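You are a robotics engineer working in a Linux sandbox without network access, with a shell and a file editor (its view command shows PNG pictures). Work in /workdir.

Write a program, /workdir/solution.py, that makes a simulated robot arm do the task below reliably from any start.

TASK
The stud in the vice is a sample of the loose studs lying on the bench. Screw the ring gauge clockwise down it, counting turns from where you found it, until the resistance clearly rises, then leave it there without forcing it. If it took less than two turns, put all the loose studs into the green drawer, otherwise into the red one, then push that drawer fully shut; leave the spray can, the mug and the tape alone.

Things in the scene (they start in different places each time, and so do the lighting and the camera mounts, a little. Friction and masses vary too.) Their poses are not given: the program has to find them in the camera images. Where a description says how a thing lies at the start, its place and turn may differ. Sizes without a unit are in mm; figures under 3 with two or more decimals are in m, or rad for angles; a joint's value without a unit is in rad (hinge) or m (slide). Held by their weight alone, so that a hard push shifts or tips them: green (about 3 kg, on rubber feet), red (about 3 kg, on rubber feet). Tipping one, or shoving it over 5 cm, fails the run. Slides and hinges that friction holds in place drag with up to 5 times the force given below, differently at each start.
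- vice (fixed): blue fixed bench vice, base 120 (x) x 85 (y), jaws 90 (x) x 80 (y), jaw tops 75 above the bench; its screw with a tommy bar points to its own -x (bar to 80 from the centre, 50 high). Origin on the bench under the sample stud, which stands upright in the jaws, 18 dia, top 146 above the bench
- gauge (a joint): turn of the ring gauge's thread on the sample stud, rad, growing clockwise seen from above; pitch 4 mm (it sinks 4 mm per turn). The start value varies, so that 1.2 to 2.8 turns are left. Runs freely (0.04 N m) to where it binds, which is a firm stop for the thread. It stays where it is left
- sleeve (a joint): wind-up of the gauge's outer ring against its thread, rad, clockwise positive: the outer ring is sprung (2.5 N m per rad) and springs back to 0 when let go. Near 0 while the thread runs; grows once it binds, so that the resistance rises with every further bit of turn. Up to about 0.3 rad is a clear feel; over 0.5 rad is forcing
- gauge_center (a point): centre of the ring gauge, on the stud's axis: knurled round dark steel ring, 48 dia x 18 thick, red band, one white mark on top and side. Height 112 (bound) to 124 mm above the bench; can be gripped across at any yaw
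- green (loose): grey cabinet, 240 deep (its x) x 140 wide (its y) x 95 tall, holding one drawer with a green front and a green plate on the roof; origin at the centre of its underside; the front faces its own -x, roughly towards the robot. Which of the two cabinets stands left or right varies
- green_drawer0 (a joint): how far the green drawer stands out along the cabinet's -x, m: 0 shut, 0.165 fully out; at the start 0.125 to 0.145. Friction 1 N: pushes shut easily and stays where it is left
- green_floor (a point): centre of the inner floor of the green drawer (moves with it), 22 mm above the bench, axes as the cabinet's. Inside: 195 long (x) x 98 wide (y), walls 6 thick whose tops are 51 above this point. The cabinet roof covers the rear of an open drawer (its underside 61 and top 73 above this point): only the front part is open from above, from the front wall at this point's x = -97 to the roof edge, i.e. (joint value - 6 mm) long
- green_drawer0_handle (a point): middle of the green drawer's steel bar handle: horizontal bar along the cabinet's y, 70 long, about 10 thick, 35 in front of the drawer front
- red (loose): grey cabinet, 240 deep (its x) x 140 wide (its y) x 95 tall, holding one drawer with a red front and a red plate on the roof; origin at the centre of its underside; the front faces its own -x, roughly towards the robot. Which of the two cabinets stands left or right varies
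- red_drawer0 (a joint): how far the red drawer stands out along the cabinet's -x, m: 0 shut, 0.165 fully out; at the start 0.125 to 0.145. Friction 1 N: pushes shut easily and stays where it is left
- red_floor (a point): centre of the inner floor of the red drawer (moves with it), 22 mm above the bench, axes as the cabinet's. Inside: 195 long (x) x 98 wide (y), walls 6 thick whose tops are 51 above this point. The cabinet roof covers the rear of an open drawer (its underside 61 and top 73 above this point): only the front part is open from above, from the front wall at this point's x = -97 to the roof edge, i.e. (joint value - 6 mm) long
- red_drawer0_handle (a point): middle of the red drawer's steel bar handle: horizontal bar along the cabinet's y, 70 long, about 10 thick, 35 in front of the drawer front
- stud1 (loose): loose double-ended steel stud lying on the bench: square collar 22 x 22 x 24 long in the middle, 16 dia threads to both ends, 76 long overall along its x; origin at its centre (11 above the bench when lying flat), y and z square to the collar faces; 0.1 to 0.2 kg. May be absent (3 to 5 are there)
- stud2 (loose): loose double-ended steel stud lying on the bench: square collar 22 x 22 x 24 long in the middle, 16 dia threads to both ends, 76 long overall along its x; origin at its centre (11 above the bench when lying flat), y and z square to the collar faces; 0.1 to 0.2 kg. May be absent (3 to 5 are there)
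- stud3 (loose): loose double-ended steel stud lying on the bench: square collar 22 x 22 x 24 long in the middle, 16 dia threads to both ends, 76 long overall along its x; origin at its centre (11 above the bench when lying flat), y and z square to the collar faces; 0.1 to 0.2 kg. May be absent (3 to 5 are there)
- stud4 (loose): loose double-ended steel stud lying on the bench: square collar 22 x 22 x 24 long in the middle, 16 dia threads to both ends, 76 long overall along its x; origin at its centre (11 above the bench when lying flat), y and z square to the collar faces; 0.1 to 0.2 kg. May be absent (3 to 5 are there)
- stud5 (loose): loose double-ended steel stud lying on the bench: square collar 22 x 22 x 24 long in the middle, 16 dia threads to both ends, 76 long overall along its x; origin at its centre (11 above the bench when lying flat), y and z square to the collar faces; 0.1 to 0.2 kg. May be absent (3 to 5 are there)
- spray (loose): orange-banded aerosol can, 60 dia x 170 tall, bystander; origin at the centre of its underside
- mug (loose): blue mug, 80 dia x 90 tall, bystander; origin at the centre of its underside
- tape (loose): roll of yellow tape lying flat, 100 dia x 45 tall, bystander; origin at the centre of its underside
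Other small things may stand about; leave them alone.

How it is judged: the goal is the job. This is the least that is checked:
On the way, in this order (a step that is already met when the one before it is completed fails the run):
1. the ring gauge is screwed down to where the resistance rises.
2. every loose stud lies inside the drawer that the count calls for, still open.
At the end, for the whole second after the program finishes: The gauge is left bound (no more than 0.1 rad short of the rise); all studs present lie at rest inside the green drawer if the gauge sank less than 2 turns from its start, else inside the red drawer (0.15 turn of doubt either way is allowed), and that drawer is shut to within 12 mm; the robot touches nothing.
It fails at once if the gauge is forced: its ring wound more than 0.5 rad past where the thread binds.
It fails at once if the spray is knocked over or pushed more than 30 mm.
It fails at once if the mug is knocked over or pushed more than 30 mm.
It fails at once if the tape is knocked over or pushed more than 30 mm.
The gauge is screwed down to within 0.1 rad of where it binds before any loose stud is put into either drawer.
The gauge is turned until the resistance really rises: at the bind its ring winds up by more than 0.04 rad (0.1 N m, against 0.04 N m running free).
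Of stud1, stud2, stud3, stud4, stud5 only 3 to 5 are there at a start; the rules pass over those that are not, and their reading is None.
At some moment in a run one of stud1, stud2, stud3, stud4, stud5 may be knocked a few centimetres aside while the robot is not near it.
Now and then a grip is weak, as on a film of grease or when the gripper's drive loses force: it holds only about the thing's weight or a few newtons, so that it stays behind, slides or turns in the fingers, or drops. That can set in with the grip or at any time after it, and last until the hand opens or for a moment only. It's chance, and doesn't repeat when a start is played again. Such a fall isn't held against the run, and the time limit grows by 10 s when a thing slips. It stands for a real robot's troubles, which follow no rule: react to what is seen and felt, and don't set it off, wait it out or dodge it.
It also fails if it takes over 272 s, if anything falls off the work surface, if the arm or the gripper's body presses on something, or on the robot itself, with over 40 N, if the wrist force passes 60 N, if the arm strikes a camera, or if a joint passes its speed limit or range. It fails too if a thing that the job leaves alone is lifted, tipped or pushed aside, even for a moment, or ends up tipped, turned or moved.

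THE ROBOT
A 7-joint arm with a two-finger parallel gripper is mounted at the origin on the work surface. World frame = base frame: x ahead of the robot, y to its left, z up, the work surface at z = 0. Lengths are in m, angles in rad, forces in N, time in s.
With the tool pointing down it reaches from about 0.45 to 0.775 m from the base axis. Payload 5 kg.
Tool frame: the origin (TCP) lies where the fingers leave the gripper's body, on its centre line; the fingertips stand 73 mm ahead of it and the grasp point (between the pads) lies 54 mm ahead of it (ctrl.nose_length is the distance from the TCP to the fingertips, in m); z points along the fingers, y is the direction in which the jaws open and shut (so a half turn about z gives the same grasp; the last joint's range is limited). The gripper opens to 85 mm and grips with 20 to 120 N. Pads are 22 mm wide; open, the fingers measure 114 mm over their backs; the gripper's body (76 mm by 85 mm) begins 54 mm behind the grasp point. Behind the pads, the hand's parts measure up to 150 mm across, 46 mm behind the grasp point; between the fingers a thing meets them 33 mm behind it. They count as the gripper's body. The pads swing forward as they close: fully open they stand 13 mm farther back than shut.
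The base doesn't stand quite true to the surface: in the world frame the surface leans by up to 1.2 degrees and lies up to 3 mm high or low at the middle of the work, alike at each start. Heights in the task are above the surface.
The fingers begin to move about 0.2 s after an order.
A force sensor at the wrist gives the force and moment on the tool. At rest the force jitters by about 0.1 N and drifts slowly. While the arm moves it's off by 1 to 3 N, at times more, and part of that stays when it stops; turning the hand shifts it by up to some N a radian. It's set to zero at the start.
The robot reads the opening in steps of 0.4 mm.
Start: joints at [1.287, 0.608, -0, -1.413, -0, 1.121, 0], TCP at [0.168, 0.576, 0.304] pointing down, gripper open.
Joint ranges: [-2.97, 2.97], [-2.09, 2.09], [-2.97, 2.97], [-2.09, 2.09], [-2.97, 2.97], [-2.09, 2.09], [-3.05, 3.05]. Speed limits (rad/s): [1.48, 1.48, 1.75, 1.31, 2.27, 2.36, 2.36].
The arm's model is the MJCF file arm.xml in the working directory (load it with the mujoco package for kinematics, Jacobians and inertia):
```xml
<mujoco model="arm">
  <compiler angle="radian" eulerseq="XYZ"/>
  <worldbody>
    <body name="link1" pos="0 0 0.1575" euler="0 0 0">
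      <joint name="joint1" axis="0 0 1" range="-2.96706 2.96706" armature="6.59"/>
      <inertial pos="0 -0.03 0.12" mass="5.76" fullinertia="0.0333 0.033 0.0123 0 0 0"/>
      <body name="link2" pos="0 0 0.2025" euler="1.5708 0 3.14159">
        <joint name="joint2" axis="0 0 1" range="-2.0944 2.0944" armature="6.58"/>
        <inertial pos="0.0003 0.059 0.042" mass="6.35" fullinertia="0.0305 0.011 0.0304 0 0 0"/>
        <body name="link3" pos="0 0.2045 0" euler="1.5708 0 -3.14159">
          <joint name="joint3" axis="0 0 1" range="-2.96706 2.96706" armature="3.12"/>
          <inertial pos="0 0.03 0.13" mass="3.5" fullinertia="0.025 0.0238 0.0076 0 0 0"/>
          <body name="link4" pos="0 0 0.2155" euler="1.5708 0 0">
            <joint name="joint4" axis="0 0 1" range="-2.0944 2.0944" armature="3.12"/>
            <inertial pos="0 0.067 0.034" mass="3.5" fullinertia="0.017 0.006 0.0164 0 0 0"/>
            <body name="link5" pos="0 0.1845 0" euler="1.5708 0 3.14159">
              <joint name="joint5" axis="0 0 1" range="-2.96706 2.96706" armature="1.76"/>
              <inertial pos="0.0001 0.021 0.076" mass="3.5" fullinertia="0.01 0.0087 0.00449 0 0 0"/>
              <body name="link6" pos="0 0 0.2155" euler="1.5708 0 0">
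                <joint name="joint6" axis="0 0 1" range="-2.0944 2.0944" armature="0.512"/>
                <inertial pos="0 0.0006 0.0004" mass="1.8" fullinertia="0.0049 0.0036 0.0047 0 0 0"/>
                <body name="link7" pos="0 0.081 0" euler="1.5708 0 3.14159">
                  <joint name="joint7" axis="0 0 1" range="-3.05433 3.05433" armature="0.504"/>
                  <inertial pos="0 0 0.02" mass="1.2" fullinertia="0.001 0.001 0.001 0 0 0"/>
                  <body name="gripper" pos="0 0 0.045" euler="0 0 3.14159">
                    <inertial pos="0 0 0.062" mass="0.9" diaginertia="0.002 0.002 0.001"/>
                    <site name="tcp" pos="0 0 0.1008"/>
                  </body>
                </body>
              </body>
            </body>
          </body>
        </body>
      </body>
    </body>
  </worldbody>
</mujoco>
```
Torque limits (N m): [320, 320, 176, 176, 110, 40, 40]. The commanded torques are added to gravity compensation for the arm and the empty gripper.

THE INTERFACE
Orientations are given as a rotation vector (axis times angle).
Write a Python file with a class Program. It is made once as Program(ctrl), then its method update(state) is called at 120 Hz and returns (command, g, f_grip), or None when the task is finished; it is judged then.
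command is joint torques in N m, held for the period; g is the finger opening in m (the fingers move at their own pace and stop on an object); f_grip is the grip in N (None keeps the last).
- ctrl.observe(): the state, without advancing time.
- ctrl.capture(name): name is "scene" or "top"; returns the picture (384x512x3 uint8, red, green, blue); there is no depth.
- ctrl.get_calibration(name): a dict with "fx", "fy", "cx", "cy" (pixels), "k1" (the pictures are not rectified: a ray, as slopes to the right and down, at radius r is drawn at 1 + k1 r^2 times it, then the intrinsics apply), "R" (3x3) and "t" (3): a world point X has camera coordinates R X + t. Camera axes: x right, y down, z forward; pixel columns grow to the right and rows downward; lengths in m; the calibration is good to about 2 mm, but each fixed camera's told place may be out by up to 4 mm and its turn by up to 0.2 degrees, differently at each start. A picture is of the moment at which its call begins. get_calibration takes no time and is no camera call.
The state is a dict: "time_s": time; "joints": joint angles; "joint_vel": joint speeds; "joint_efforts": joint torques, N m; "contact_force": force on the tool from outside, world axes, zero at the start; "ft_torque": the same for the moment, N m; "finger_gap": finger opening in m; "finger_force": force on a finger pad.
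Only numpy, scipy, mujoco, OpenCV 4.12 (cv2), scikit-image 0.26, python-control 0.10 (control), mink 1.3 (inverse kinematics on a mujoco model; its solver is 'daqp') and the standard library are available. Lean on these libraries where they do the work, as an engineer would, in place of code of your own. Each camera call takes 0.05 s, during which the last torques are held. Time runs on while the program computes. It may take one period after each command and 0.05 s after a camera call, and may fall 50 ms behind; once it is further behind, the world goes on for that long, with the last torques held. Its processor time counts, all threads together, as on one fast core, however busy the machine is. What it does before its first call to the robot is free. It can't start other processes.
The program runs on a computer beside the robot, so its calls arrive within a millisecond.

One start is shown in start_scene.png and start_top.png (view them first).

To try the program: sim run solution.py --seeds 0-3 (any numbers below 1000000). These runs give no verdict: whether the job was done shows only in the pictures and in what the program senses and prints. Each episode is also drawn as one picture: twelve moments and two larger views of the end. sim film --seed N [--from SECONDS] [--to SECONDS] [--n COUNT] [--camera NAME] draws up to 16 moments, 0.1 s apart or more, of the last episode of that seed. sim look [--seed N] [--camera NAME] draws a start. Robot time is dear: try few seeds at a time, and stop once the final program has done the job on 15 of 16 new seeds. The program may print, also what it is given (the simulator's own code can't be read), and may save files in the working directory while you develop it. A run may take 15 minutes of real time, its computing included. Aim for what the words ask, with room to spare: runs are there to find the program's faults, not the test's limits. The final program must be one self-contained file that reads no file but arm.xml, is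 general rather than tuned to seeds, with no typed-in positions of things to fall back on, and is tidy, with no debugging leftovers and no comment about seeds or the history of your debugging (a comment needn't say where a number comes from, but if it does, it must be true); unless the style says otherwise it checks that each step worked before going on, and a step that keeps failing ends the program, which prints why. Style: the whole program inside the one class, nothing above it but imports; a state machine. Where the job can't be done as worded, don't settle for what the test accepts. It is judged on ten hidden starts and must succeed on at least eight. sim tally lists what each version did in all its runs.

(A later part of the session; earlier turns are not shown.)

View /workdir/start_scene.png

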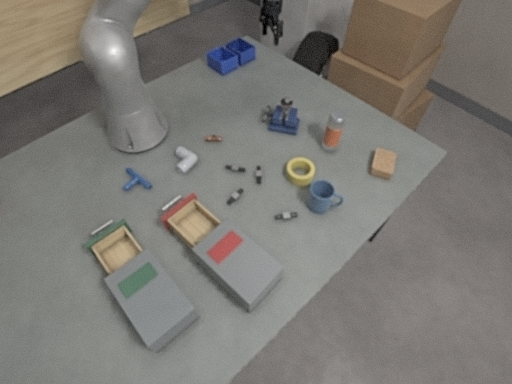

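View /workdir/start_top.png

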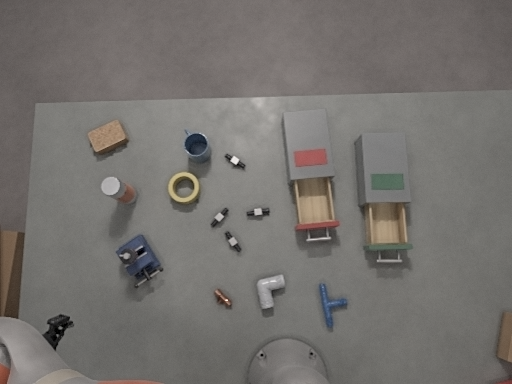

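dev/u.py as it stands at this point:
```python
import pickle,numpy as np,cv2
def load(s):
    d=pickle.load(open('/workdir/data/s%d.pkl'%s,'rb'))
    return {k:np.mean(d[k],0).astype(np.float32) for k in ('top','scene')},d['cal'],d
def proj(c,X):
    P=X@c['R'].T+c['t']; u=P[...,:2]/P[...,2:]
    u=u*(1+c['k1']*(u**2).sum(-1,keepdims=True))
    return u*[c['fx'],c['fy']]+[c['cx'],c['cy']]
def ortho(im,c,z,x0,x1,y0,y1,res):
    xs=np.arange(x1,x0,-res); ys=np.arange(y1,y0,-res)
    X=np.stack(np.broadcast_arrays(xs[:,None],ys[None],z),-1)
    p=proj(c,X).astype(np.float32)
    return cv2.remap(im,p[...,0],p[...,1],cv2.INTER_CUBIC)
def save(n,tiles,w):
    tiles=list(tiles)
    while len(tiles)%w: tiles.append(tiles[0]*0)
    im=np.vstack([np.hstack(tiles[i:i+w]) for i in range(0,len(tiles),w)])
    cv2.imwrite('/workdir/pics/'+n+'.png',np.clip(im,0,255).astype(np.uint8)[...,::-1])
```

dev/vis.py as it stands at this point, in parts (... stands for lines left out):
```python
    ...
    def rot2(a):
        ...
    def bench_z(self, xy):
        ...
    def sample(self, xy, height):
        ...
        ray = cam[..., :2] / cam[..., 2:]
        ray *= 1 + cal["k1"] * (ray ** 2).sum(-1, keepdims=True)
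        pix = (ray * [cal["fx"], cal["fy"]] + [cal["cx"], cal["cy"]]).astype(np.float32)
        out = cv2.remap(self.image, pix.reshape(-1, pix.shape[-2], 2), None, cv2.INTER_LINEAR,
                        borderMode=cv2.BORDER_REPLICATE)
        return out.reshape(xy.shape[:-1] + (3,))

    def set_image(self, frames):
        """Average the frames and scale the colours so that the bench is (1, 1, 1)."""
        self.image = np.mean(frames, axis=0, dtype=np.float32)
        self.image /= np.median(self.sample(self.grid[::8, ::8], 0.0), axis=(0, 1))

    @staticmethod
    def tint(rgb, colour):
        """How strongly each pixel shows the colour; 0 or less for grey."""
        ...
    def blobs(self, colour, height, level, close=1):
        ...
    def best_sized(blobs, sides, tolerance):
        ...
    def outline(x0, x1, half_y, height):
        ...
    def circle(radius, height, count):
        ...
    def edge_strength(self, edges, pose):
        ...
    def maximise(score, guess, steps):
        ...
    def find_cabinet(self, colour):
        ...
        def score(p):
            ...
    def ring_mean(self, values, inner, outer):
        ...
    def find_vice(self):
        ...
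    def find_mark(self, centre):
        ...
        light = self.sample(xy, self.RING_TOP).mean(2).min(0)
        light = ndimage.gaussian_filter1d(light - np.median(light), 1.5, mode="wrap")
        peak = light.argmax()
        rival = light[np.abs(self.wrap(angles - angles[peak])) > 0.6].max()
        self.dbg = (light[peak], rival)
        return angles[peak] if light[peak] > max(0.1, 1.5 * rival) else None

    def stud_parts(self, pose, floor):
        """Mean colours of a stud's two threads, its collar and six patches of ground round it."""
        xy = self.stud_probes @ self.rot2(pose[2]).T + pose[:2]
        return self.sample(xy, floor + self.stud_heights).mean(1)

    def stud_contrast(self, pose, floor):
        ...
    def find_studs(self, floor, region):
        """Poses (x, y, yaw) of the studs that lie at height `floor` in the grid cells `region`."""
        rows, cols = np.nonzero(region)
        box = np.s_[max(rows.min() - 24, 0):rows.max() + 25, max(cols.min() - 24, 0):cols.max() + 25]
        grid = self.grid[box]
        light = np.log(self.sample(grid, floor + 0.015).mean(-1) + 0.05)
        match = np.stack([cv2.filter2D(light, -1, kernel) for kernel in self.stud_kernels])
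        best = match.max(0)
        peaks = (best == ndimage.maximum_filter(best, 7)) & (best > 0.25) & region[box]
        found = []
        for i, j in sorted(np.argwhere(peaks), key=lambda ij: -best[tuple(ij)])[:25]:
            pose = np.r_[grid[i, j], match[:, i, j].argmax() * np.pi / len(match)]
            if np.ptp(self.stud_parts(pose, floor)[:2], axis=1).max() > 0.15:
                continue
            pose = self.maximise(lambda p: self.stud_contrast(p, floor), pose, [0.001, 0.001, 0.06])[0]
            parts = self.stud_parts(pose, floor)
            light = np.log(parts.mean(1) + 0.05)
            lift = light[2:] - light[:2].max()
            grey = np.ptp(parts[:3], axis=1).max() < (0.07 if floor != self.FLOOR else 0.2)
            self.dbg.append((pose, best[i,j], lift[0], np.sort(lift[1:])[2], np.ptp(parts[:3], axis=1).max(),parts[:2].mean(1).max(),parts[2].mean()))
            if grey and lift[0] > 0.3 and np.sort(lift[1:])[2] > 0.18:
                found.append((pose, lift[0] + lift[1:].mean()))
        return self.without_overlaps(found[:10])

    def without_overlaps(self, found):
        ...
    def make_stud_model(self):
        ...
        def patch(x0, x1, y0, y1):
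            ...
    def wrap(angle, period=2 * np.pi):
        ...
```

```bash
cd /workdir/dev; cat > head.py <<'E'
import cv2
import mink
import mujoco
import numpy as np
from scipy import ndimage, optimize
from scipy.spatial.distance import cdist
from scipy.spatial.transform import Rotation


class Program:
    """Screws the ring gauge down, puts the studs into the drawer the count calls for, shuts it.

    A state machine: each state is a generator that yields once a control period and returns the
    name of the next state. A step that can't be done raises RuntimeError, which ends the program.

    A hand pose is (x, y, z, yaw, roll): the place of the shut fingertips, the direction of the
    pads' width, and the hand's tilt about that direction. A height is counted from the bench.
    """

    DT = 1 / 120
    SPEED_LIMITS = np.array([1.48, 1.48, 1.75, 1.31, 2.27, 2.36, 2.36])
    BANDWIDTH = 28.0                    # rad/s, of the joint servo
    CELL = 0.002                        # side of a cell of the rectified top view
    MIDDLE = np.array([0.55, 0.0])      # middle of the arm's reach, the pivot of the bench plane

    RING_TOP, STUD_TOP = 0.127, 0.146   # gauge half-way down, and the sample stud
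    PITCH = 0.004 / (2 * np.pi)
    SLEEVE_RATE = 2.5                   # N m / rad
    RISE_TORQUE = 0.33                  # above any running friction
    FEEL_TORQUE = 0.50                  # winds the ring up by 0.2 rad
    STROKE = 2.75                       # the last joint turns the gauge from -STROKE to +STROKE

    ROOF, WALL_TOP, FLOOR = 0.095, 0.073, 0.022
    # Measured in the pictures: the drawer front's thickness and height, and how far the middle
    # of the coloured plate lies behind the roof's front edge.
    PANEL, PANEL_TOP, PLATE_BACK = 0.016, 0.079, 0.065
    COLLAR = 0.022
    RELEASE_GAP = 0.029

    def __init__(self, ctrl):
        self.model = mujoco.MjModel.from_xml_path("arm.xml")
        self.data = mujoco.MjData(self.model)
        self.ik = mink.Configuration(self.model)
        self.tool_task = mink.FrameTask("tcp", "site", position_cost=1.0, orientation_cost=0.3)
        self.elbow_task = mink.PostureTask(self.model, cost=[0, 0, 0.1, 0, 0, 0, 0])
        self.elbow_task.set_target(np.zeros(7))
        self.grid = np.moveaxis(np.mgrid[0.2:0.9:self.CELL, -0.62:0.64:self.CELL], 0, -1)
        self.make_stud_model()

        self.ctrl = ctrl
        self.nose = ctrl.nose_length
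        self.cal = ctrl.get_calibration("top")
        self.state = ctrl.observe()
        self.q_ref, self.v_ref, self.a_ref = np.array(self.state["joints"]), np.zeros(7), np.zeros(7)
        self.integral = np.zeros(7)
        self.soft = False
        self.gap, self.grip = 0.085, 40.0
        self.force, self.twist = np.zeros(3), 0.0
        self.sense(self.state)
        self.pose = np.r_[self.tip, np.arctan2(self.axes[1, 0], self.axes[0, 0]), 0.0]

        self.touches = []               # (x, y, z) of points found on the bench plane
        self.plane = np.zeros(3)        # its z at MIDDLE and its two slopes
        self.shift = np.zeros(2)        # true place of a thing minus its place by the calibration
        self.vice, self.cabinets, self.bystanders = None, {}, []
        self.studs, self.clutter = [], np.zeros((0, 2))
        self.mark, self.turned, self.strokes, self.bound = None, 0.0, 0, False
        self.colour, self.total, self.plan = None, 0, None
        self.stowed = []                # (x in the cabinet's frame, height of the top) of each stud
        self.drawer_view, self.slipped = None, False
        self.failures = {}
        self.running = self.survey()

    def update(self, state):
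        self.sense(state)
        while True:
            try:
                next(self.running)
                return self.torques(), self.gap, self.grip
            except StopIteration as finished:
                if finished.value is None:
                    return None
                self.running = getattr(self, finished.value)()
            except RuntimeError as error:
                self.say(f"stopping: {error}")
                return None

    def say(self, text):
        print(f"[{self.state['time_s']:5.1f} s] {text}")

    def failed(self, step, why, tries):
        """Note that a step has failed; give up when it has done so `tries` times."""
        self.failures[step] = self.failures.get(step, 0) + 1
        self.say(why)
        if self.failures[step] >= tries:
            raise RuntimeError(f"{step} failed {tries} times ({why})")

    # ------------------------------------------------------------------ states

    def survey(self):
        """Find everything, from the start pose."""
        yield from self.photograph()
        self.vice = self.find_vice()
        self.cabinets = {colour: self.find_cabinet(colour) for colour in ("green", "red")}
        if self.vice is None or any(c is None for c in self.cabinets.values()):
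            self.failed("the survey", "the vice or a cabinet isn't to be seen", 3)
            return "survey"
        self.bystanders = self.find_bystanders()
        self.mark = self.find_mark(self.vice[:2])
        self.studs = self.find_loose_studs()
        self.total = len(self.studs)
        self.say(f"found the vice, both cabinets and {self.total} studs")
        return "locate_gauge"

    def locate_gauge(self):
        """Feel the sample stud's height, then centre the hand with two pinches at right angles."""
        yaw = self.yaw_for_wrist(self.vice[:2], np.pi / 2 - self.STROKE)
        self.gap = 0.0
        if not (yield from self.feel_height(self.vice[:2], self.STUD_TOP, yaw)):
            self.failed("finding the sample stud", "the sample stud's top wasn't felt", 2)
            yield from self.park(1)
            return "survey"
        seen = self.find_vice()
        self.vice = self.vice if seen is None else seen
        seen = self.vice[:2].copy()
        yield from self.move(self.pose + [0, 0, 0.008, 0, 0])
        yield from self.set_gap(0.074)
        for turn in (0.0, np.pi / 2):
            yield from self.release_gauge()
            yield from self.move(self.gauge_pose(yaw + turn), guard=self.pressed(12))
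            if not (yield from self.grip_gauge()):
                self.failed("gripping the gauge", "the gauge isn't between the fingers", 3)
                yield from self.release_gauge()
                yield from self.park(1)
                return "survey"
            across = self.axes[:2, 1]
            self.vice[:2] += across * (across @ (self.tip[:2] - self.vice[:2]))
        self.shift += self.vice[:2] - seen
        self.bystanders = self.find_bystanders()
        self.mark = self.find_mark(self.vice[:2])
        return "turn_gauge"

    def approach_gauge(self):
        """Take hold of the gauge with the wrist wound back."""
        self.gap = 0.068
        pose = self.gauge_pose(self.yaw_for_wrist(self.vice[:2], -self.STROKE))
        yield from self.travel(pose + [0, 0, 0.055, 0, 0])
        blocked = yield from self.move(pose, speed=0.06, guard=self.pressed(12))
        if not blocked and (yield from self.grip_gauge()):
            return "turn_gauge"
        self.failed("gripping the gauge", "the gauge isn't between the fingers", 3)
        yield from self.release_gauge()
        return "approach_gauge"

    def turn_gauge(self):
        """One clockwise stroke, to the end of the wrist's range or until the resistance rises."""
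        start, zero = self.state["joints"][6], self.free_twist

        def resistance():
            return self.twist - zero

        rose = yield from self.screw(self.STROKE - start, 1.1, lambda: resistance() > self.RISE_TORQUE)
        if rose:
            yield from self.screw(0.2, 0.25, lambda: resistance() > self.FEEL_TORQUE)
            yield from self.wait(0.2)
            felt = resistance()
            self.bound = felt > 0.8 * self.FEEL_TORQUE
            self.say(f"the resistance rose to {felt:.2f} N m")
            yield from self.screw(-max(felt, 0) / self.SLEEVE_RATE, 0.4, lambda: resistance() < 0.08)
        self.stroke = self.state["joints"][6] - start
        yield from self.release_gauge()
        return "count_turns"

    def count_turns(self):
        """Count the stroke by the white mark, since the fingers may have slid on the ring."""
        yield from self.park(1)
        yield from self.photograph()
        mark, stroke = self.find_mark(self.vice[:2]), self.stroke
        if mark is not None and self.mark is not None:
            seen = (self.mark - mark + 0.4) % (2 * np.pi) - 0.4
            if seen < stroke + 0.4:
                stroke = seen
        else:
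            self.say("the mark isn't clear: counting this stroke by the wrist alone")
        self.mark = mark
        self.turned += stroke
        self.strokes += 1
        turns = self.turned / (2 * np.pi)
        self.say(f"wrist {self.stroke:.2f} rad, gauge {stroke:.2f} rad, {turns:.2f} turns so far")
        if not self.bound:
            if self.strokes >= 8:
                raise RuntimeError("the gauge hasn't bound after 8 strokes")
            return "approach_gauge"
        self.colour = "green" if turns < 2 else "red"
        self.say(f"bound after {turns:.2f} turns: the studs go into the {self.colour} drawer")
        return "locate_cabinet"

    def locate_cabinet(self):
        """Feel the height of the chosen cabinet's roof."""
        xy = self.cabinet_point(self.colour, 0.04, 0)
        self.gap = 0.0
        if not (yield from self.feel_height(xy, self.ROOF, self.yaw_for_wrist(xy, 0))):
            self.failed("finding the cabinet", "the cabinet's roof wasn't felt", 2)
            return "locate_cabinet"
        return "inspect"

    def inspect(self):
        """Look at the bench afresh, and choose the next stud or go on to shut the drawer."""
        yield from self.park(-1)
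        yield from self.photograph()
        for colour, known in self.cabinets.items():
            seen = self.find_cabinet(colour)
            self.cabinets[colour] = known if seen is None else seen
        self.studs = self.find_loose_studs()
        if self.drawer_view is None:
            self.total = max(3, min(self.total, len(self.studs)))
        if self.drawer_changed() and self.slipped:
            self.say("the stud fell into the right drawer")
            self.stowed.append((-0.07, self.FLOOR + self.COLLAR))
        self.slipped = False
        if self.studs:
            self.clutter = self.find_clutter()
            self.plan = max((self.plan_grasp(stud) for stud in self.studs), key=lambda p: p["merit"])
            if self.plan["room"] > -0.002:
                return "pick"
            self.failed("reaching a stud", "there is no room for the hand round any stud", 3)
        elif len(self.stowed) < self.total:
            self.failed("finding a stud", "a stud is missing and isn't to be seen", 3)
        else:
            self.say(f"{len(self.stowed)} studs are in the drawer and none is left outside")
            return "shut_drawer"
        return "inspect"

    def pick(self):
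        """Straddle the collar, feel for the surface under it, and grip."""
        plan = self.plan
        pose, floor = plan["pose"].copy(), plan["floor"]
        pose[3] = self.nearest_yaw(pose[:2], pose[3], pose)
        back = np.r_[-self.orientation(pose)[:, 2], 0, 0]
        self.gap = plan["gap"]
        yield from self.travel(pose + 0.04 * back)
        yield from self.wait(0.1)
        guard = self.pressed(6)
        hit = yield from self.move(pose + 0.010 * back, speed=0.05, guard=guard, ramp=0.25)
        if not hit:
            hit = yield from self.move(pose - 0.012 * back, speed=0.018, guard=guard, ramp=0.15)
        error = self.tip[2] - pose[2]
        if not hit or error > 0.008:
            self.failed("picking", f"the fingers stopped {error * 1000:.0f} mm above the surface", 7)
            yield from self.move(pose + 0.04 * back)
            return "inspect"
        if floor == 0 and pose[4] == 0 and not self.lean(pose) > 0.02:
            self.add_touch(self.tip[:2], self.tip[2] + self.setback(self.gap))
        self.lift = 0.003 + self.setback(self.gap)
        surface = self.bench_z(pose[:2]) + floor
        yield from self.move(self.pose + [0, 0, self.lift, 0, 0], ramp=0.15)
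        self.hang = self.pose[2] - surface
        gap = yield from self.close(60.0)
        if abs(gap - self.COLLAR) > 0.003:
            self.failed("picking", f"the fingers closed to {gap * 1000:.0f} mm, not on a collar", 7)
            yield from self.set_gap(max(plan["gap"], gap + 0.006))
            yield from self.move(pose + 0.04 * back)
            return "inspect"
        yield from self.move(pose + 0.04 * back, ramp=0.3)
        return "place"

    def place(self):
        """Carry the stud to the drawer and lower it as far as the hand fits in."""
        def dropped():
            return self.state["finger_gap"] < 0.012

        for x in self.slots():
            pose = self.plan_release(x)
            above = np.r_[pose[:2], self.bench_z(pose[:2]) + self.ROOF + 0.02, pose[3:]]
            if not dropped():
                yield from self.travel(above, via=self.detour(), guard=dropped)
            if not dropped():
                pressed = self.pressed(6)
                hit = yield from self.move(pose, speed=0.045, guard=lambda: pressed() or dropped())
            if dropped():
                self.failed("carrying", "the stud slipped out of the fingers", 6)
                self.slipped = True
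                return "inspect"
            bottom = self.tip[2] - self.hang - self.bench_z(pose[:2])
            if not hit or bottom < self.FLOOR + 0.032:
                break
            self.say("something in the drawer is in the way: trying another spot")
            yield from self.move(above)
        else:
            raise RuntimeError("there is no low spot in the drawer for the stud")
        if hit:
            yield from self.move(self.pose + [0, 0, 0.001, 0, 0], ramp=0.15)
        yield from self.set_gap(self.RELEASE_GAP)
        under = [top for other, top in self.stowed if abs(other - x) < 0.018]
        rest = max(under, default=self.FLOOR)
        self.stowed.append((x, rest + self.COLLAR))
        self.say(f"stud {len(self.stowed)} let go {max(bottom - rest, 0) * 1000:.0f} mm above its place")
        yield from self.move(above, speed=0.12, ramp=0.3)
        return "inspect"

    def shut_drawer(self):
        """Push the handle with the shut fingers until the drawer stops."""
        _, _, yaw, out = self.cabinets[self.colour]
        yaw = self.nearest_yaw(self.cabinet_point(self.colour, -out, 0), yaw)

        def at(standing_out):
            xy = self.cabinet_point(self.colour, -standing_out - self.PANEL - 0.051, 0)
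            return np.r_[xy, self.bench_z(xy) + 0.038, yaw, 0]

        self.gap = 0.0
        yield from self.travel(at(out + 0.018) + [0, 0, 0.045, 0, 0])
        if (yield from self.move(at(out + 0.018), speed=0.05, guard=self.pressed(8))):
            self.failed("shutting the drawer", "the fingers met something before the handle", 4)
            return "check_drawer"
        guard = self.pressed(13)
        if not (yield from self.move(at(0.012), speed=0.05, guard=guard)):
            yield from self.move(at(-0.012), speed=0.012, guard=guard, ramp=0.15)
        yield from self.move(self.pose - np.r_[self.rot2(self.cabinets[self.colour][2]) @ (0.015, 0), 0, 0, 0])
        return "check_drawer"

    def check_drawer(self):
        """Move clear and see that the drawer is shut."""
        yield from self.park(-1)
        yield from self.photograph()
        seen = self.find_cabinet(self.colour)
        if seen is None:
            self.failed("checking the drawer", "the drawer front isn't to be seen", 3)
            return "check_drawer"
        self.cabinets[self.colour] = seen
        if seen[3] > 0.006:
            self.failed("shutting the drawer", f"the drawer stands {seen[3] * 1000:.0f} mm out", 4)
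            return "shut_drawer"
        self.say(f"done: the {self.colour} drawer is shut (seen {seen[3] * 1000:.0f} mm out)")
        return None

    # ------------------------------------------------------------------ gauge and touch

    def gauge_pose(self, yaw):
        return np.r_[self.vice[:2], self.bench_z(self.vice[:2]) + 0.097, yaw, 0]

    def grip_gauge(self):
        """Close on the ring with the arm giving way to it; True if the ring is held."""
        yield from self.wait(0.15)
        self.free_twist = self.twist
        self.soft = True
        while self.gap > 0.042:
            self.gap -= 0.035 * self.DT
            yield
        return abs((yield from self.close(50.0)) - 0.048) < 0.005

    def release_gauge(self):
        if self.soft:
            yield from self.set_gap(0.068)
            self.soft = False
            self.hold_here()

    def screw(self, angle, rate, guard):
        """Turn the wrist clockwise while sinking with the thread; True if the guard stopped it."""
        end = self.solve(self.pose - [0, 0, self.PITCH * angle, 0, 0], self.q_ref)
        end[6] = self.q_ref[6] + angle
        stopped = yield from self.follow([self.q_ref, end], [0, abs(angle) / rate + 1e-3], 0.25, guard)
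        self.pose = self.pose_of(self.q_ref)
        return stopped

    def feel_height(self, xy, height, yaw):
        """Touch a level face of known height with the shut fingers, to fix the bench plane."""
        pose = np.r_[xy, self.bench_z(xy) + height, yaw, 0]
        yield from self.travel(pose + [0, 0, 0.022, 0, 0])
        yield from self.set_gap(0.0)
        hit = yield from self.move(pose - [0, 0, 0.018, 0, 0], speed=0.018, guard=self.pressed(6), ramp=0.2)
        if hit:
            self.add_touch(xy, self.tip[2] - height)
        return hit

    def add_touch(self, xy, z):
        """Refit the bench plane to all touches, with a weak pull towards level."""
        self.touches.append(np.r_[xy, z])
        points = np.array(self.touches)
        rows = np.vstack([np.c_[np.ones(len(points)), points[:, :2] - self.MIDDLE],
                          np.diag([0.25, 0.06, 0.06])])
        self.plane = np.linalg.lstsq(rows, np.r_[points[:, 2], 0, 0, 0], rcond=None)[0]

    # ------------------------------------------------------------------ planning

    def cabinet_point(self, colour, x, y):
        cabinet = self.cabinets[colour]
        return cabinet[:2] + self.rot2(cabinet[2]) @ (x, y)

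    def fixtures(self):
        """Everything but the studs, as upright prisms: x, y, yaw, half sides, rounding, height."""
        def box(frame, x0, x1, y0, y1, top):
            centre = frame[:2] + self.rot2(frame[2]) @ ((x0 + x1) / 2, (y0 + y1) / 2)
            return (*centre, frame[2], (x1 - x0) / 2, (y1 - y0) / 2, 0, top)

        vice = self.vice
        prisms = [box(vice, -0.06, 0.06, -0.0425, 0.0425, 0.03), box(vice, -0.045, 0.045, -0.04, 0.04, 0.075),
                  box(vice, -0.086, -0.074, -0.048, 0.048, 0.056), box(vice, -0.08, 0, -0.008, 0.008, 0.058),
                  (*vice, 0, 0, 0.024, 0.133), (*vice, 0, 0, 0.009, self.STUD_TOP)]
        for c in self.cabinets.values():
            front = -c[3]
            prisms += [box(c, 0, 0.224, -0.07, 0.07, self.ROOF),
                       box(c, front, 0, 0.049, 0.055, self.WALL_TOP),
                       box(c, front, 0, -0.055, -0.049, self.WALL_TOP),
                       box(c, front, front + 0.006, -0.055, 0.055, self.WALL_TOP),
                       box(c, front - self.PANEL, front, -0.066, 0.066, self.PANEL_TOP),
                       box(c, front - self.PANEL - 0.04, front - self.PANEL, -0.037, 0.037, 0.065)]
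        return prisms + self.bystanders

    def stud_prisms(self, stud):
        return [(*stud[:3], 0.038, 0.008, 0, stud[3] + 0.019), (*stud[:3], 0.012, 0.011, 0, stud[3] + 0.022)]

    @staticmethod
    def plan_distance(xy, prism):
        """Signed distance, seen from above, from points to a prism."""
        x, y, yaw, half_x, half_y, rounding, _ = prism
        dx, dy = xy[..., 0] - x, xy[..., 1] - y
        u = np.abs(dx * np.cos(yaw) + dy * np.sin(yaw)) - half_x
        v = np.abs(dy * np.cos(yaw) - dx * np.sin(yaw)) - half_y
        return np.hypot(np.maximum(u, 0), np.maximum(v, 0)) + np.minimum(np.maximum(u, v), 0) - rounding

    def room(self, points, prisms):
        """Least distance from each set of world points (sets, points, 3) to the prisms."""
        height = points[..., 2] - self.bench_z(points[..., :2])
        least = np.full(len(points), 0.05)
        for prism in prisms:
            if self.plan_distance(points[0, 0], prism) < 0.16:
                apart = np.maximum(self.plan_distance(points, prism), height - prism[6])
                least = np.minimum(least, apart.min(1))
        return least

    @staticmethod
    def setback(gap):
        """How far the pads stand behind their shut place at an opening: 13 mm when fully open."""
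        return 0.0572 - np.sqrt(0.0575 ** 2 - (gap / 2 - 0.0057) ** 2)

    def hand_points(self, gap):
        """Points on the hand's outside in the tool's axes, from the shut fingertips."""
        back = np.r_[0:0.11:0.006]
        stations = [0, 0.020, 0.046, 0.054, 0.093, 0.11]
        half_y = np.interp(back, stations, [gap / 2 + 0.0145] * 2 + [gap / 2 + 0.0325] * 2 + [0.067, 0.06])
        half_x = np.interp(back, stations, [0.011, 0.011, 0.0195, 0.0195, 0.0195, 0.0195])
        points = [(sx * x, sy * y, -h - self.setback(gap)) for h, x, y in zip(back, half_x, half_y)
                  for sx in (-1, 0, 1) for sy in (-1, 1)]
        points += [(0.038 * np.cos(a), 0.0425 * np.sin(a), -h) for a in np.arange(16) * np.pi / 8
                   for h in (0.073, 0.09, 0.11, 0.13, 0.15)]
        return np.array(points)

    def plan_grasp(self, stud):
        """The opening and tilt that leave the hand most room, preferring it wide and upright."""
        prisms = self.fixtures() + [p for s in self.studs if s is not stud for p in self.stud_prisms(s)]
        near = self.clutter[np.linalg.norm(self.clutter - stud[:2], axis=1) < 0.06]
        clutter = [(*xy, 0, 0, 0, 0.003, 0.025) for xy in near]
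        surface = self.bench_z(stud[:2]) + stud[3]
        plans, clouds = [], []
        for gap in (0.046, 0.039, 0.033):
            hand = self.hand_points(gap)
            for roll in np.radians([0, 8, -8, 16, -16, 24, -24]):
                for slide in (0, 0.006, -0.006):
                    pose = np.r_[stud[:2], surface, stud[2], roll]
                    axes = self.orientation(pose)
                    # The tool's axis passes through the stud's, and the lower fingertip touches down.
                    rise = (hand[:6] @ axes.T)[:, 2].min()
                    pose[:3] += [0, 0, 0.011] + axes[:, 0] * slide + axes[:, 2] * (0.011 + rise) / -axes[2, 2]
                    cloud = hand @ axes.T + pose[:3] + [0, 0, 0.002]
                    clouds.append(np.vstack([cloud, cloud[::3] - 0.04 * axes[:, 2]]))
                    cost = 0.012 * abs(roll) + 0.25 * abs(slide) + 0.3 * (0.046 - gap)
                    plans.append(dict(pose=pose, gap=gap, floor=stud[3], merit=-cost))
        clouds = np.array(clouds)
        for plan, room, spare in zip(plans, self.room(clouds, prisms), self.room(clouds, clutter)):
            plan["room"] = room
            plan["merit"] += min(room, 0.008) + 0.5 * np.clip(spare, -0.003, 0.005)
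        return max(plans, key=lambda p: p["merit"])

    def slots(self):
        """Places along the drawer to try in turn: three studs side by side, the rest on top."""
        front = 0.006 - self.cabinets[self.colour][3]
        order = front + np.array([0.089, 0.033, 0.061, 0.084, 0.038]) + 0.3 * (-front - 0.122)
        return np.roll(order, -len(self.stowed))

    def plan_release(self, x):
        """The lowest hand pose that clears the drawer, with the stud lying across it at x."""
        xy = self.cabinet_point(self.colour, x, 0)
        yaw = self.cabinets[self.colour][2] + np.pi / 2
        prisms = self.fixtures() + [(*self.cabinet_point(self.colour, other, 0), yaw, 0.038, 0.011, 0, top)
                                    for other, top in self.stowed if abs(other - x) > 0.018]
        rest = max([top for other, top in self.stowed if abs(other - x) <= 0.018], default=self.FLOOR)
        yaw = self.nearest_yaw(xy, yaw)
        hand = self.hand_points(self.RELEASE_GAP)
        poses, clouds = [], []
        for height in np.arange(min(rest, self.FLOOR + self.COLLAR) - 0.002, 0.09, 0.002):
            for roll in np.radians([0, 6, -6, 12, -12, 18, -18]):
                pose = np.r_[xy, self.bench_z(xy) + height + 0.011, yaw, roll]
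                axes = self.orientation(pose)
                pose[:3] += axes[:, 2] * (0.011 - self.hang)
                poses.append(pose)
                clouds.append(hand @ axes.T + pose[:3])
        fits = self.room(np.array(clouds), prisms) > 0.0035
        return poses[fits.argmax() if fits.any() else -7]

    def detour(self):
        """Way points that lead round the front of the other drawer if it is in the way."""
        other = "red" if self.colour == "green" else "green"
        frame = self.cabinets[other]
        here, there = (self.rot2(-frame[2]) @ (xy - frame[:2])
                       for xy in (self.pose[:2], self.cabinets[self.colour][:2]))
        if here[1] * there[1] > 0:
            return []
        front = -frame[3] - self.PANEL - 0.065
        return [self.cabinet_point(other, front, side * 0.09) for side in np.sign([here[1], there[1]])]

    # ------------------------------------------------------------------ motion

    def sense(self, state):
        self.state = state
        self.data.qpos[:] = state["joints"]
        self.data.qvel[:] = self.v_ref
        mujoco.mj_forward(self.model, self.data)
        self.axes = self.data.site_xmat[0].reshape(3, 3).copy()
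        self.tip = self.data.site_xpos[0] + self.nose * self.axes[:, 2]
        self.force += 0.5 * (state["contact_force"] - self.force)
        self.twist += 0.5 * (state["ft_torque"][2] - self.twist)

    def torques(self):
        """Stiff joint servo, or, while the gauge is held, a hand that is stiff only in its turn."""
        model, data = self.model, self.data
        error, rate_error = self.q_ref - self.state["joints"], self.v_ref - self.state["joint_vel"]
        inertia = np.zeros((7, 7))
        mujoco.mj_fullM(model, data, inertia)
        w = self.BANDWIDTH
        if self.soft:
            jacobian = np.zeros((6, 7))
            mujoco.mj_jac(model, data, jacobian[:3], jacobian[3:], self.tip - 0.02 * self.axes[:, 2],
                          model.site_bodyid[0])
            spring = jacobian.T @ np.diag([250, 250, 1000, 40, 40, 300]) @ jacobian
            spring[2, 2] += 300
            damper = jacobian.T @ np.diag([60, 60, 150, 4, 4, 18]) @ jacobian + 3 * inertia
            damper[2, 2] += 30
            feedback = spring @ error + damper @ rate_error
        else:
            self.integral = np.clip(self.integral + inertia @ error * w ** 3 / 8 * self.DT, -6, 6)
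            feedback = inertia @ (w * w * error + 1.6 * w * rate_error) + self.integral
        moving = data.qfrc_bias.copy()
        data.qvel[:] = 0
        mujoco.mj_forward(model, data)
        return inertia @ self.a_ref + moving - data.qfrc_bias + feedback

    @staticmethod
    def lean(pose):
        """How far the hand must lean outwards for the elbow to reach a place close to the base."""
        nearest = np.sqrt(0.428 ** 2 - min(pose[2] - 0.06, 0.3) ** 2)
        return np.arcsin(np.clip((nearest - np.hypot(*pose[:2])) / 0.3, 0, 0.7))

    def orientation(self, pose):
        tangent = np.array([-pose[1], pose[0], 0]) / np.hypot(*pose[:2])
        upright = Rotation.from_euler("ZX", [pose[3], np.pi + pose[4]])
        return (Rotation.from_rotvec(self.lean(pose) * tangent) * upright).as_matrix()

    def solve(self, pose, guess):
        """Joint angles for a hand pose, near a guess."""
        axes = self.orientation(pose)
        self.tool_task.set_target(mink.SE3.from_rotation_and_translation(
            mink.SO3.from_matrix(axes), pose[:3] - self.nose * axes[:, 2]))
        self.ik.update(guess)
        for _ in range(25):
            step = mink.solve_ik(self.ik, [self.tool_task, self.elbow_task], 1.0, "daqp", damping=1e-6)
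            self.ik.integrate_inplace(step, 1.0)
            if np.abs(step).max() < 2e-3:
                break
        if np.linalg.norm(self.tool_task.compute_error(self.ik)[:3]) > 0.003:
            raise RuntimeError(f"the place {pose[:3].round(3)} is out of reach")
        return self.ik.q

    def pose_of(self, q):
        """The hand pose at joint angles that lie near the present pose but for the wrist's turn."""
        self.ik.update(q)
        tool = self.ik.get_transform_frame_to_world("tcp", "site").as_matrix()
        tip = tool[:3, 3] + self.nose * tool[:3, 2]
        rough = self.yaw_for_wrist(tip[:2], q[6])
        return np.r_[tip, rough + self.wrap(np.arctan2(tool[1, 0], tool[0, 0]) - rough), self.pose[4]]

    def hold_here(self):
        self.q_ref = np.array(self.state["joints"])
        self.pose = self.pose_of(self.q_ref)

    @staticmethod
    def yaw_for_wrist(xy, wrist):
        """The yaw of the upright hand at xy when the last joint stands at `wrist`."""
        return np.arctan2(xy[1], xy[0]) - wrist

    def nearest_yaw(self, xy, yaw, pose=None):
        """Of the two yaws that give the same grasp, the one nearer the wrist's middle."""
        middle = self.yaw_for_wrist(xy, 0)
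        chosen = middle + self.wrap(yaw - middle, np.pi)
        if pose is not None and np.cos(chosen - yaw) < 0:
            pose[4] = -pose[4]
        return chosen

    def pressed(self, limit):
        """A guard that fires when the force on the hand has changed by `limit` from now."""
        zero = self.force.copy()
        return lambda: np.linalg.norm(self.force - zero) > limit

    def wait(self, seconds):
        for _ in range(round(seconds / self.DT)):
            yield

    def follow(self, joints, times, ramp, guard):
        """Run through timed joint angles, smoothed over `ramp`; True if the guard stopped it."""
        window = np.hanning(round(ramp / self.DT) + 2)
        ticks = np.arange(-len(window), times[-1] / self.DT + len(window)) * self.DT
        path = np.array([np.convolve(np.interp(ticks, times, angles), window / window.sum(), "valid")
                         for angles in np.transpose(joints)]).T
        speeds = np.gradient(path, self.DT, axis=0)
        for self.q_ref, self.v_ref, self.a_ref in zip(path, speeds, np.gradient(speeds, self.DT, axis=0)):
            yield
            if guard is not None and guard():
                yield from self.brake()
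                return True
        self.v_ref, self.a_ref = np.zeros(7), np.zeros(7)
        return False

    def brake(self):
        ticks = 1 + int(np.max(np.abs(self.v_ref) / [5, 5, 5, 5, 10, 10, 20]) / self.DT)
        self.a_ref = -self.v_ref / (ticks * self.DT)
        for _ in range(ticks):
            self.v_ref = self.v_ref + self.a_ref * self.DT
            self.q_ref = self.q_ref + self.v_ref * self.DT
            yield
        self.v_ref, self.a_ref = np.zeros(7), np.zeros(7)

    def move(self, *targets, speed=0.1, guard=None, ramp=0.4):
        """Move along straight lines through hand poses; True if the guard stopped the move."""
        poses, joints, times = [self.pose], [self.q_ref], [0.0]
        for start, end in zip((self.pose,) + targets, targets):
            count = int(np.max(np.abs(end - start) / [0.025, 0.025, 0.025, 0.4, 0.15])) + 1
            for pose in np.linspace(start, end, count + 1)[1:]:
                q, step = self.solve(pose, joints[-1]), pose[:3] - poses[-1][:3]
                times.append(times[-1] + max(np.linalg.norm(step) / speed, abs(step[2]) / 0.2, 1e-3,
                                             np.max(np.abs(q - joints[-1]) / (0.72 * self.SPEED_LIMITS))))
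                poses.append(pose)
                joints.append(q)
                if len(poses) % 4 == 0:
                    yield
        stopped = yield from self.follow(joints, times, ramp, guard)
        self.pose = self.pose_of(self.q_ref) if stopped else targets[-1].copy()
        return stopped

    def travel(self, target, via=(), guard=None):
        """Go up, across above everything near the way, and down to a pose."""
        corners = np.array([self.pose[:2], *via, target[:2]])
        way = np.vstack([np.linspace(a, b, 25) for a, b in zip(corners, corners[1:])])
        # Swing round the base where the straight line would pass too close to it.
        radius = np.linalg.norm(way, axis=1, keepdims=True)
        if not len(via):
            way *= np.maximum(radius, min(radius[0, 0], radius[-1, 0])) / radius
        tallest = max([p[6] for p in self.fixtures() if self.plan_distance(way, p).min() < 0.09] + [0.05])
        z = max(self.bench_z(way).max() + tallest + 0.035, min(self.pose[2], target[2]))
        share = np.r_[0, np.cumsum(np.linalg.norm(np.diff(way, axis=0), axis=1) + 1e-9)]
        share /= share[-1]
        across = np.c_[way, np.interp(share, [0, 1], [max(z, self.pose[2]), max(z, target[2])]),
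                       self.pose[3:] + share[:, None] * (target - self.pose)[3:]]
        keep = np.arange(len(way)) % 25 % 3 == 0
        return (yield from self.move(*across[keep], target, speed=0.45, guard=guard, ramp=0.5))

    def park(self, side):
        """Swing out of the top camera's view of the work, to the left (1) or right (-1)."""
        if side > 0:
            azimuth = np.arctan2(self.vice[1], self.vice[0]) + 0.45
            wrist = 0.0 if self.bound else -0.5
        else:
            azimuth, wrist = -1.05, 0.0
        xy = 0.52 * self.rot2(azimuth)[:, 0]
        yield from self.travel(np.r_[xy, 0.22, self.yaw_for_wrist(xy, wrist), 0])

    def set_gap(self, gap):
        self.gap = gap
        for _ in range(round(2.5 / self.DT)):
            if abs(self.state["finger_gap"] - gap) < 0.002:
                break
            yield
        yield from self.wait(0.1)

    def close(self, grip):
        """Close the fingers until they stand still; returns the opening."""
        self.gap, self.grip = 0.0, grip
        gaps = []
        while len(gaps) < 55 or (np.ptp(gaps[-20:]) > 0.0005 and len(gaps) < 300):
            gaps.append(self.state["finger_gap"])
            yield
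        return gaps[-1]

E
python - <<'E'
s=open('vis.py').read()
import re
s=re.sub(r"\n *self\.dbg.*","",s)
s=s.replace('''    def set_image(self, frames):
        """Average the frames and scale the colours so that the bench is (1, 1, 1)."""
''','''    def photograph(self):
        """Average a few top pictures, with colours scaled so that the bench is (1, 1, 1)."""
        yield from self.wait(0.2)
        frames = []
        for _ in range(3):
            frames.append(self.ctrl.capture("top"))
            yield from self.wait(0.04)
''')
s=s.replace('''            grey = np.ptp(parts[:3], axis=1).max() < (0.07 if floor != self.FLOOR else 0.2)
            if grey and lift[0] > 0.3 and np.sort(lift[1:])[2] > 0.18:''','''            steel = np.ptp(parts[:2], axis=1).max() < (0.12 if floor else 0.05) and parts[:2].max() < 0.85
            if steel and lift[0] > 0.33 and np.sort(lift[1:])[2] > 0.18:''')
s=s.replace('''    def stud_parts(''','''    def find_bystanders(self):
        """The spray can, the tape and the mug as round prisms, the mug's wide enough for its handle."""
        prisms = []
        for colour, seen_at, side, radius, top in (("orange", 0.08, 0.06, 0.042, 0.17),
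                                                   ("yellow", 0.035, 0.09, 0.053, 0.045),
                                                   ("blue", 0.05, 0.08, 0.046, 0.09)):
            blobs = [b for b in self.blobs(colour, seen_at, 0.3 if colour == "orange" else 0.12, close=3)
                     if np.linalg.norm(b["xy"] - self.vice[:2]) > 0.08]
            prisms += [(*b["xy"], 0, 0, 0, radius, top) for b in blobs
                       if np.abs(b["sides"] - side).max() < 0.03]
        return prisms

    def footprint(self, prisms, margin):
        """The grid cells within `margin` of the prisms."""
        coarse = self.grid[::2, ::2]
        near = np.zeros(coarse.shape[:2], bool)
        for prism in prisms:
            near |= self.plan_distance(coarse, prism) < margin
        return near.repeat(2, 0).repeat(2, 1)[:self.grid.shape[0], :self.grid.shape[1]]

    def find_loose_studs(self):
        """(x, y, yaw, height of the surface under it) of each stud outside the chosen drawer."""
        roofs = [(*self.cabinet_point(k, 0.112, 0), c[2], 0.112, 0.07, 0, 0) for k, c in self.cabinets.items()]
        drawers = {k: (*self.cabinet_point(k, -c[3] / 2, 0), c[2], c[3] / 2, 0.055, 0, 0)
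                   for k, c in self.cabinets.items()}
        bench = ~self.footprint(self.fixtures()[:2] + roofs + list(drawers.values()), 0.006)
        bench &= np.abs(np.linalg.norm(self.grid, axis=-1) - 0.565) < 0.245
        places = [(0.0, bench)]
        if self.failures.get("carrying"):
            places += [(self.ROOF, self.footprint(roofs, 0)),
                       (self.FLOOR, self.footprint([d for k, d in drawers.items() if k != self.colour], -0.012))]
        return [np.r_[pose, floor] for floor, region in places for pose in self.find_studs(floor, region)]

    def find_clutter(self):
        """Places of coloured or shiny spots on the bench that belong to nothing known."""
        view = self.sample(self.grid, 0.01)
        shiny = cv2.morphologyEx(view.mean(-1), cv2.MORPH_TOPHAT, np.ones((25, 25))) > 0.3
        known = self.fixtures() + [p for stud in self.studs for p in self.stud_prisms(stud)]
        odd = (shiny | (np.ptp(view, axis=-1) > 0.2)) & ~self.footprint(known, 0.012)
        return self.grid[::3, ::3][ndimage.maximum_filter(odd, 3)[::3, ::3]]

    def drawer_changed(self):
        """Whether the chosen drawer's inside looks different from the last time this was asked."""
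        frame = self.cabinets[self.colour]
        inside = np.moveaxis(np.mgrid[0.01:0.115:self.CELL, -0.045:0.045:self.CELL], 0, -1) - (frame[3], 0)
        view = self.sample(inside @ self.rot2(frame[2]).T + frame[:2], self.FLOOR + 0.015).mean(-1)
        before, self.drawer_view = self.drawer_view, view
        return before is not None and (np.abs(view - before) > 0.3).sum() * self.CELL ** 2 > 3e-4

    def stud_parts(''')
open('vis2.py','w').write(s)
open('../solution.py','w').write(open('head.py').read()+s)
E
cat > tv2.py <<'E'
from u import *
import sys,time,os
os.chdir('/workdir');sys.path.insert(0,'.')
from solution import Program
class C:
    nose_length=.0726
    def __init__(s,d): s.d=d;s.i=0
    def observe(s): return s.d['st']
    def get_calibration(s,k): return s.d['cal'][k]
    def capture(s,k): s.i+=1; return s.d[k][s.i%4]
def mk(s):
    im,cal,d=load(s);p=Program(C(d))
    for _ in p.survey(): pass
    return p
if __name__=='__main__':
  for s in range(24):
    p=mk(s); t=time.process_time();p.clutter=p.find_clutter();t1=time.process_time()
    pl=[p.plan_grasp(x) for x in p.studs];t2=time.process_time()
    print(s,len(p.clutter),round(t1-t,2),round(t2-t1,2),[(round(b[0],2).item(),round(b[1],2).item(),b[6]) for b in p.bystanders],[(round(x['room']*1e3),x['gap'],round(np.degrees(x['pose'][4]))) for x in pl])
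  print(p.pose,p.yaw_for_wrist(p.pose[:2],0))
E
python tv2.py
```

```text
[  0.5 s] found the vice, both cabinets and 4 studs
0 1326 0.06 0.03 [(0.61, 0.33, 0.045), (0.24, -0.14, 0.09), (0.73, 0.28, 0.09)] [(18, 0.046, -8), (50, 0.046, 0), (18, 0.046, 0), (31, 0.046, 0)]
[  0.5 s] found the vice, both cabinets and 5 studs
1 1177 0.06 0.04 [(0.72, 0.36, 0.045), (0.24, -0.13, 0.09), (0.77, 0.25, 0.09)] [(35, 0.046, 0), (27, 0.046, 0), (13, 0.046, 0), (32, 0.046, 0), (21, 0.046, 0)]
[  0.5 s] found the vice, both cabinets and 4 studs
2 1453 0.06 0.03 [(0.59, 0.32, 0.045), (0.24, -0.14, 0.09), (0.79, 0.26, 0.09)] [(14, 0.046, 24), (50, 0.046, 0), (29, 0.046, 0), (50, 0.046, 0)]
[  0.5 s] found the vice, both cabinets and 5 studs
3 1311 0.06 0.05 [(0.63, 0.33, 0.045), (0.24, -0.14, 0.09), (0.74, 0.18, 0.09)] [(9, 0.046, 0), (-1, 0.046, 0), (18, 0.046, 0), (43, 0.046, 0), (15, 0.046, 0)]
[  0.5 s] found the vice, both cabinets and 5 studs
4 1217 0.06 0.06 [(0.73, 0.27, 0.045), (0.23, -0.14, 0.09), (0.78, 0.16, 0.09)] [(10, 0.046, -8), (46, 0.046, 0), (40, 0.046, 0), (12, 0.046, 0), (50, 0.046, 0)]
[  0.5 s] found the vice, both cabinets and 4 studs
5 1411 0.06 0.04 [(0.63, 0.46, 0.045), (0.24, -0.13, 0.09), (0.79, 0.25, 0.09)] [(46, 0.046, 0), (36, 0.046, 0), (13, 0.046, -8), (28, 0.046, 0)]
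[  0.5 s] found the vice, both cabinets and 4 studs
6 1220 0.06 0.03 [(0.66, 0.32, 0.045), (0.24, -0.14, 0.09), (0.81, 0.29, 0.09)] [(10, 0.046, 0), (19, 0.046, 0), (10, 0.046, 0), (50, 0.046, 0)]
[  0.5 s] found the vice, both cabinets and 5 studs
7 1387 0.06 0.06 [(0.61, 0.31, 0.045), (0.24, -0.14, 0.09), (0.76, 0.19, 0.09)] [(12, 0.046, 0), (15, 0.046, 0), (13, 0.046, -24), (23, 0.046, 0), (7, 0.046, 0)]
[  0.5 s] found the vice, both cabinets and 3 studs
8 1265 0.06 0.03 [(0.61, 0.34, 0.045), (0.24, -0.14, 0.09), (0.73, 0.25, 0.09)] [(31, 0.046, 0), (27, 0.046, 0), (32, 0.046, 0)]
[  0.5 s] found the vice, both cabinets and 4 studs
9 1380 0.06 0.04 [(0.67, 0.36, 0.045), (0.24, -0.13, 0.09), (0.76, 0.2, 0.09)] [(8, 0.046, 0), (23, 0.046, 0), (23, 0.046, 0), (31, 0.046, 0)]
[  0.5 s] found the vice, both cabinets and 3 studs
10 1130 0.07 0.03 [(0.62, 0.28, 0.045), (0.24, -0.14, 0.09), (0.72, 0.18, 0.09)] [(44, 0.046, 0), (24, 0.046, 0), (38, 0.046, 0)]
[  0.5 s] found the vice, both cabinets and 3 studs
11 1065 0.06 0.03 [(0.61, 0.28, 0.045), (0.23, -0.14, 0.09), (0.75, 0.24, 0.09)] [(32, 0.046, 0), (50, 0.046, 0), (37, 0.046, 0)]
[  0.5 s] found the vice, both cabinets and 4 studs
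12 1303 0.06 0.03 [(0.58, 0.29, 0.045), (0.24, -0.14, 0.09), (0.78, 0.21, 0.09)] [(50, 0.046, 0), (50, 0.046, 0), (37, 0.046, 0), (17, 0.046, 8)]
[  0.5 s] found the vice, both cabinets and 4 studs
13 1250 0.06 0.03 [(0.75, 0.39, 0.045), (0.24, -0.14, 0.09), (0.78, 0.21, 0.09)] [(50, 0.046, 0), (50, 0.046, 0), (25, 0.046, 0), (10, 0.046, -8)]
[  0.5 s] found the vice, both cabinets and 5 studs
14 1124 0.07 0.07 [(0.62, 0.33, 0.045), (0.24, -0.14, 0.09), (0.79, 0.26, 0.09)] [(25, 0.046, 0), (18, 0.046, 0), (7, 0.046, 0), (15, 0.046, 0), (35, 0.046, 0)]
[  0.5 s] found the vice, both cabinets and 5 studs
15 1198 0.06 0.05 [(0.6, 0.32, 0.045), (0.24, -0.14, 0.09), (0.74, 0.26, 0.09)] [(44, 0.046, 0), (17, 0.046, 0), (20, 0.046, 0), (11, 0.046, 0), (8, 0.046, 0)]
[  0.5 s] found the vice, both cabinets and 4 studs
16 1187 0.06 0.03 [(0.62, 0.3, 0.045), (0.24, -0.14, 0.09), (0.78, 0.26, 0.09)] [(28, 0.046, 0), (50, 0.046, 0), (50, 0.046, 0), (9, 0.046, 8)]
[  0.5 s] found the vice, both cabinets and 4 studs
17 1298 0.06 0.03 [(0.67, 0.33, 0.045), (0.23, -0.13, 0.09), (0.76, 0.18, 0.09)] [(15, 0.046, 0), (28, 0.046, 0), (50, 0.046, 0), (19, 0.046, 0)]
[  0.5 s] found the vice, both cabinets and 5 studs
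18 1300 0.06 0.04 [(0.63, 0.33, 0.045), (0.24, -0.14, 0.09), (0.74, 0.22, 0.09)] [(38, 0.046, 0), (45, 0.046, 0), (20, 0.046, 0), (22, 0.046, 0), (8, 0.046, 0)]
[  0.5 s] found the vice, both cabinets and 4 studs
19 1235 0.05 0.03 [(0.61, 0.31, 0.045), (0.24, -0.14, 0.09), (0.74, 0.2, 0.09)] [(40, 0.046, 0), (31, 0.046, 0), (16, 0.046, -8), (50, 0.046, 0)]
[  0.5 s] found the vice, both cabinets and 4 studs
20 1351 0.06 0.05 [(0.63, 0.31, 0.045), (0.24, -0.14, 0.09), (0.75, 0.26, 0.09)] [(10, 0.046, 0), (14, 0.046, 0), (5, 0.046, 8), (25, 0.046, 0)]
[  0.5 s] found the vice, both cabinets and 4 studs
21 1269 0.06 0.03 [(0.58, 0.34, 0.045), (0.24, -0.13, 0.09), (0.75, 0.24, 0.09)] [(35, 0.046, 0), (14, 0.046, 0), (50, 0.046, 0), (50, 0.046, 0)]
[  0.5 s] found the vice, both cabinets and 6 studs
22 1410 0.06 0.05 [(0.66, 0.38, 0.045), (0.24, -0.14, 0.09), (0.76, 0.21, 0.09)] [(25, 0.046, 0), (31, 0.046, 0), (21, 0.046, 0), (47, 0.046, 0), (22, 0.046, 0), (-34, 0.033, 8)]
[  0.5 s] found the vice, both cabinets and 3 studs
23 1312 0.06 0.03 [(0.63, 0.31, 0.045), (0.24, -0.14, 0.09), (0.81, 0.21, 0.09)] [(33, 0.046, 0), (30, 0.046, 0), (26, 0.046, 0)]
[0.16792533 0.5757964  0.23085416 1.28701615 0.        ] 1.2870266865389137
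```

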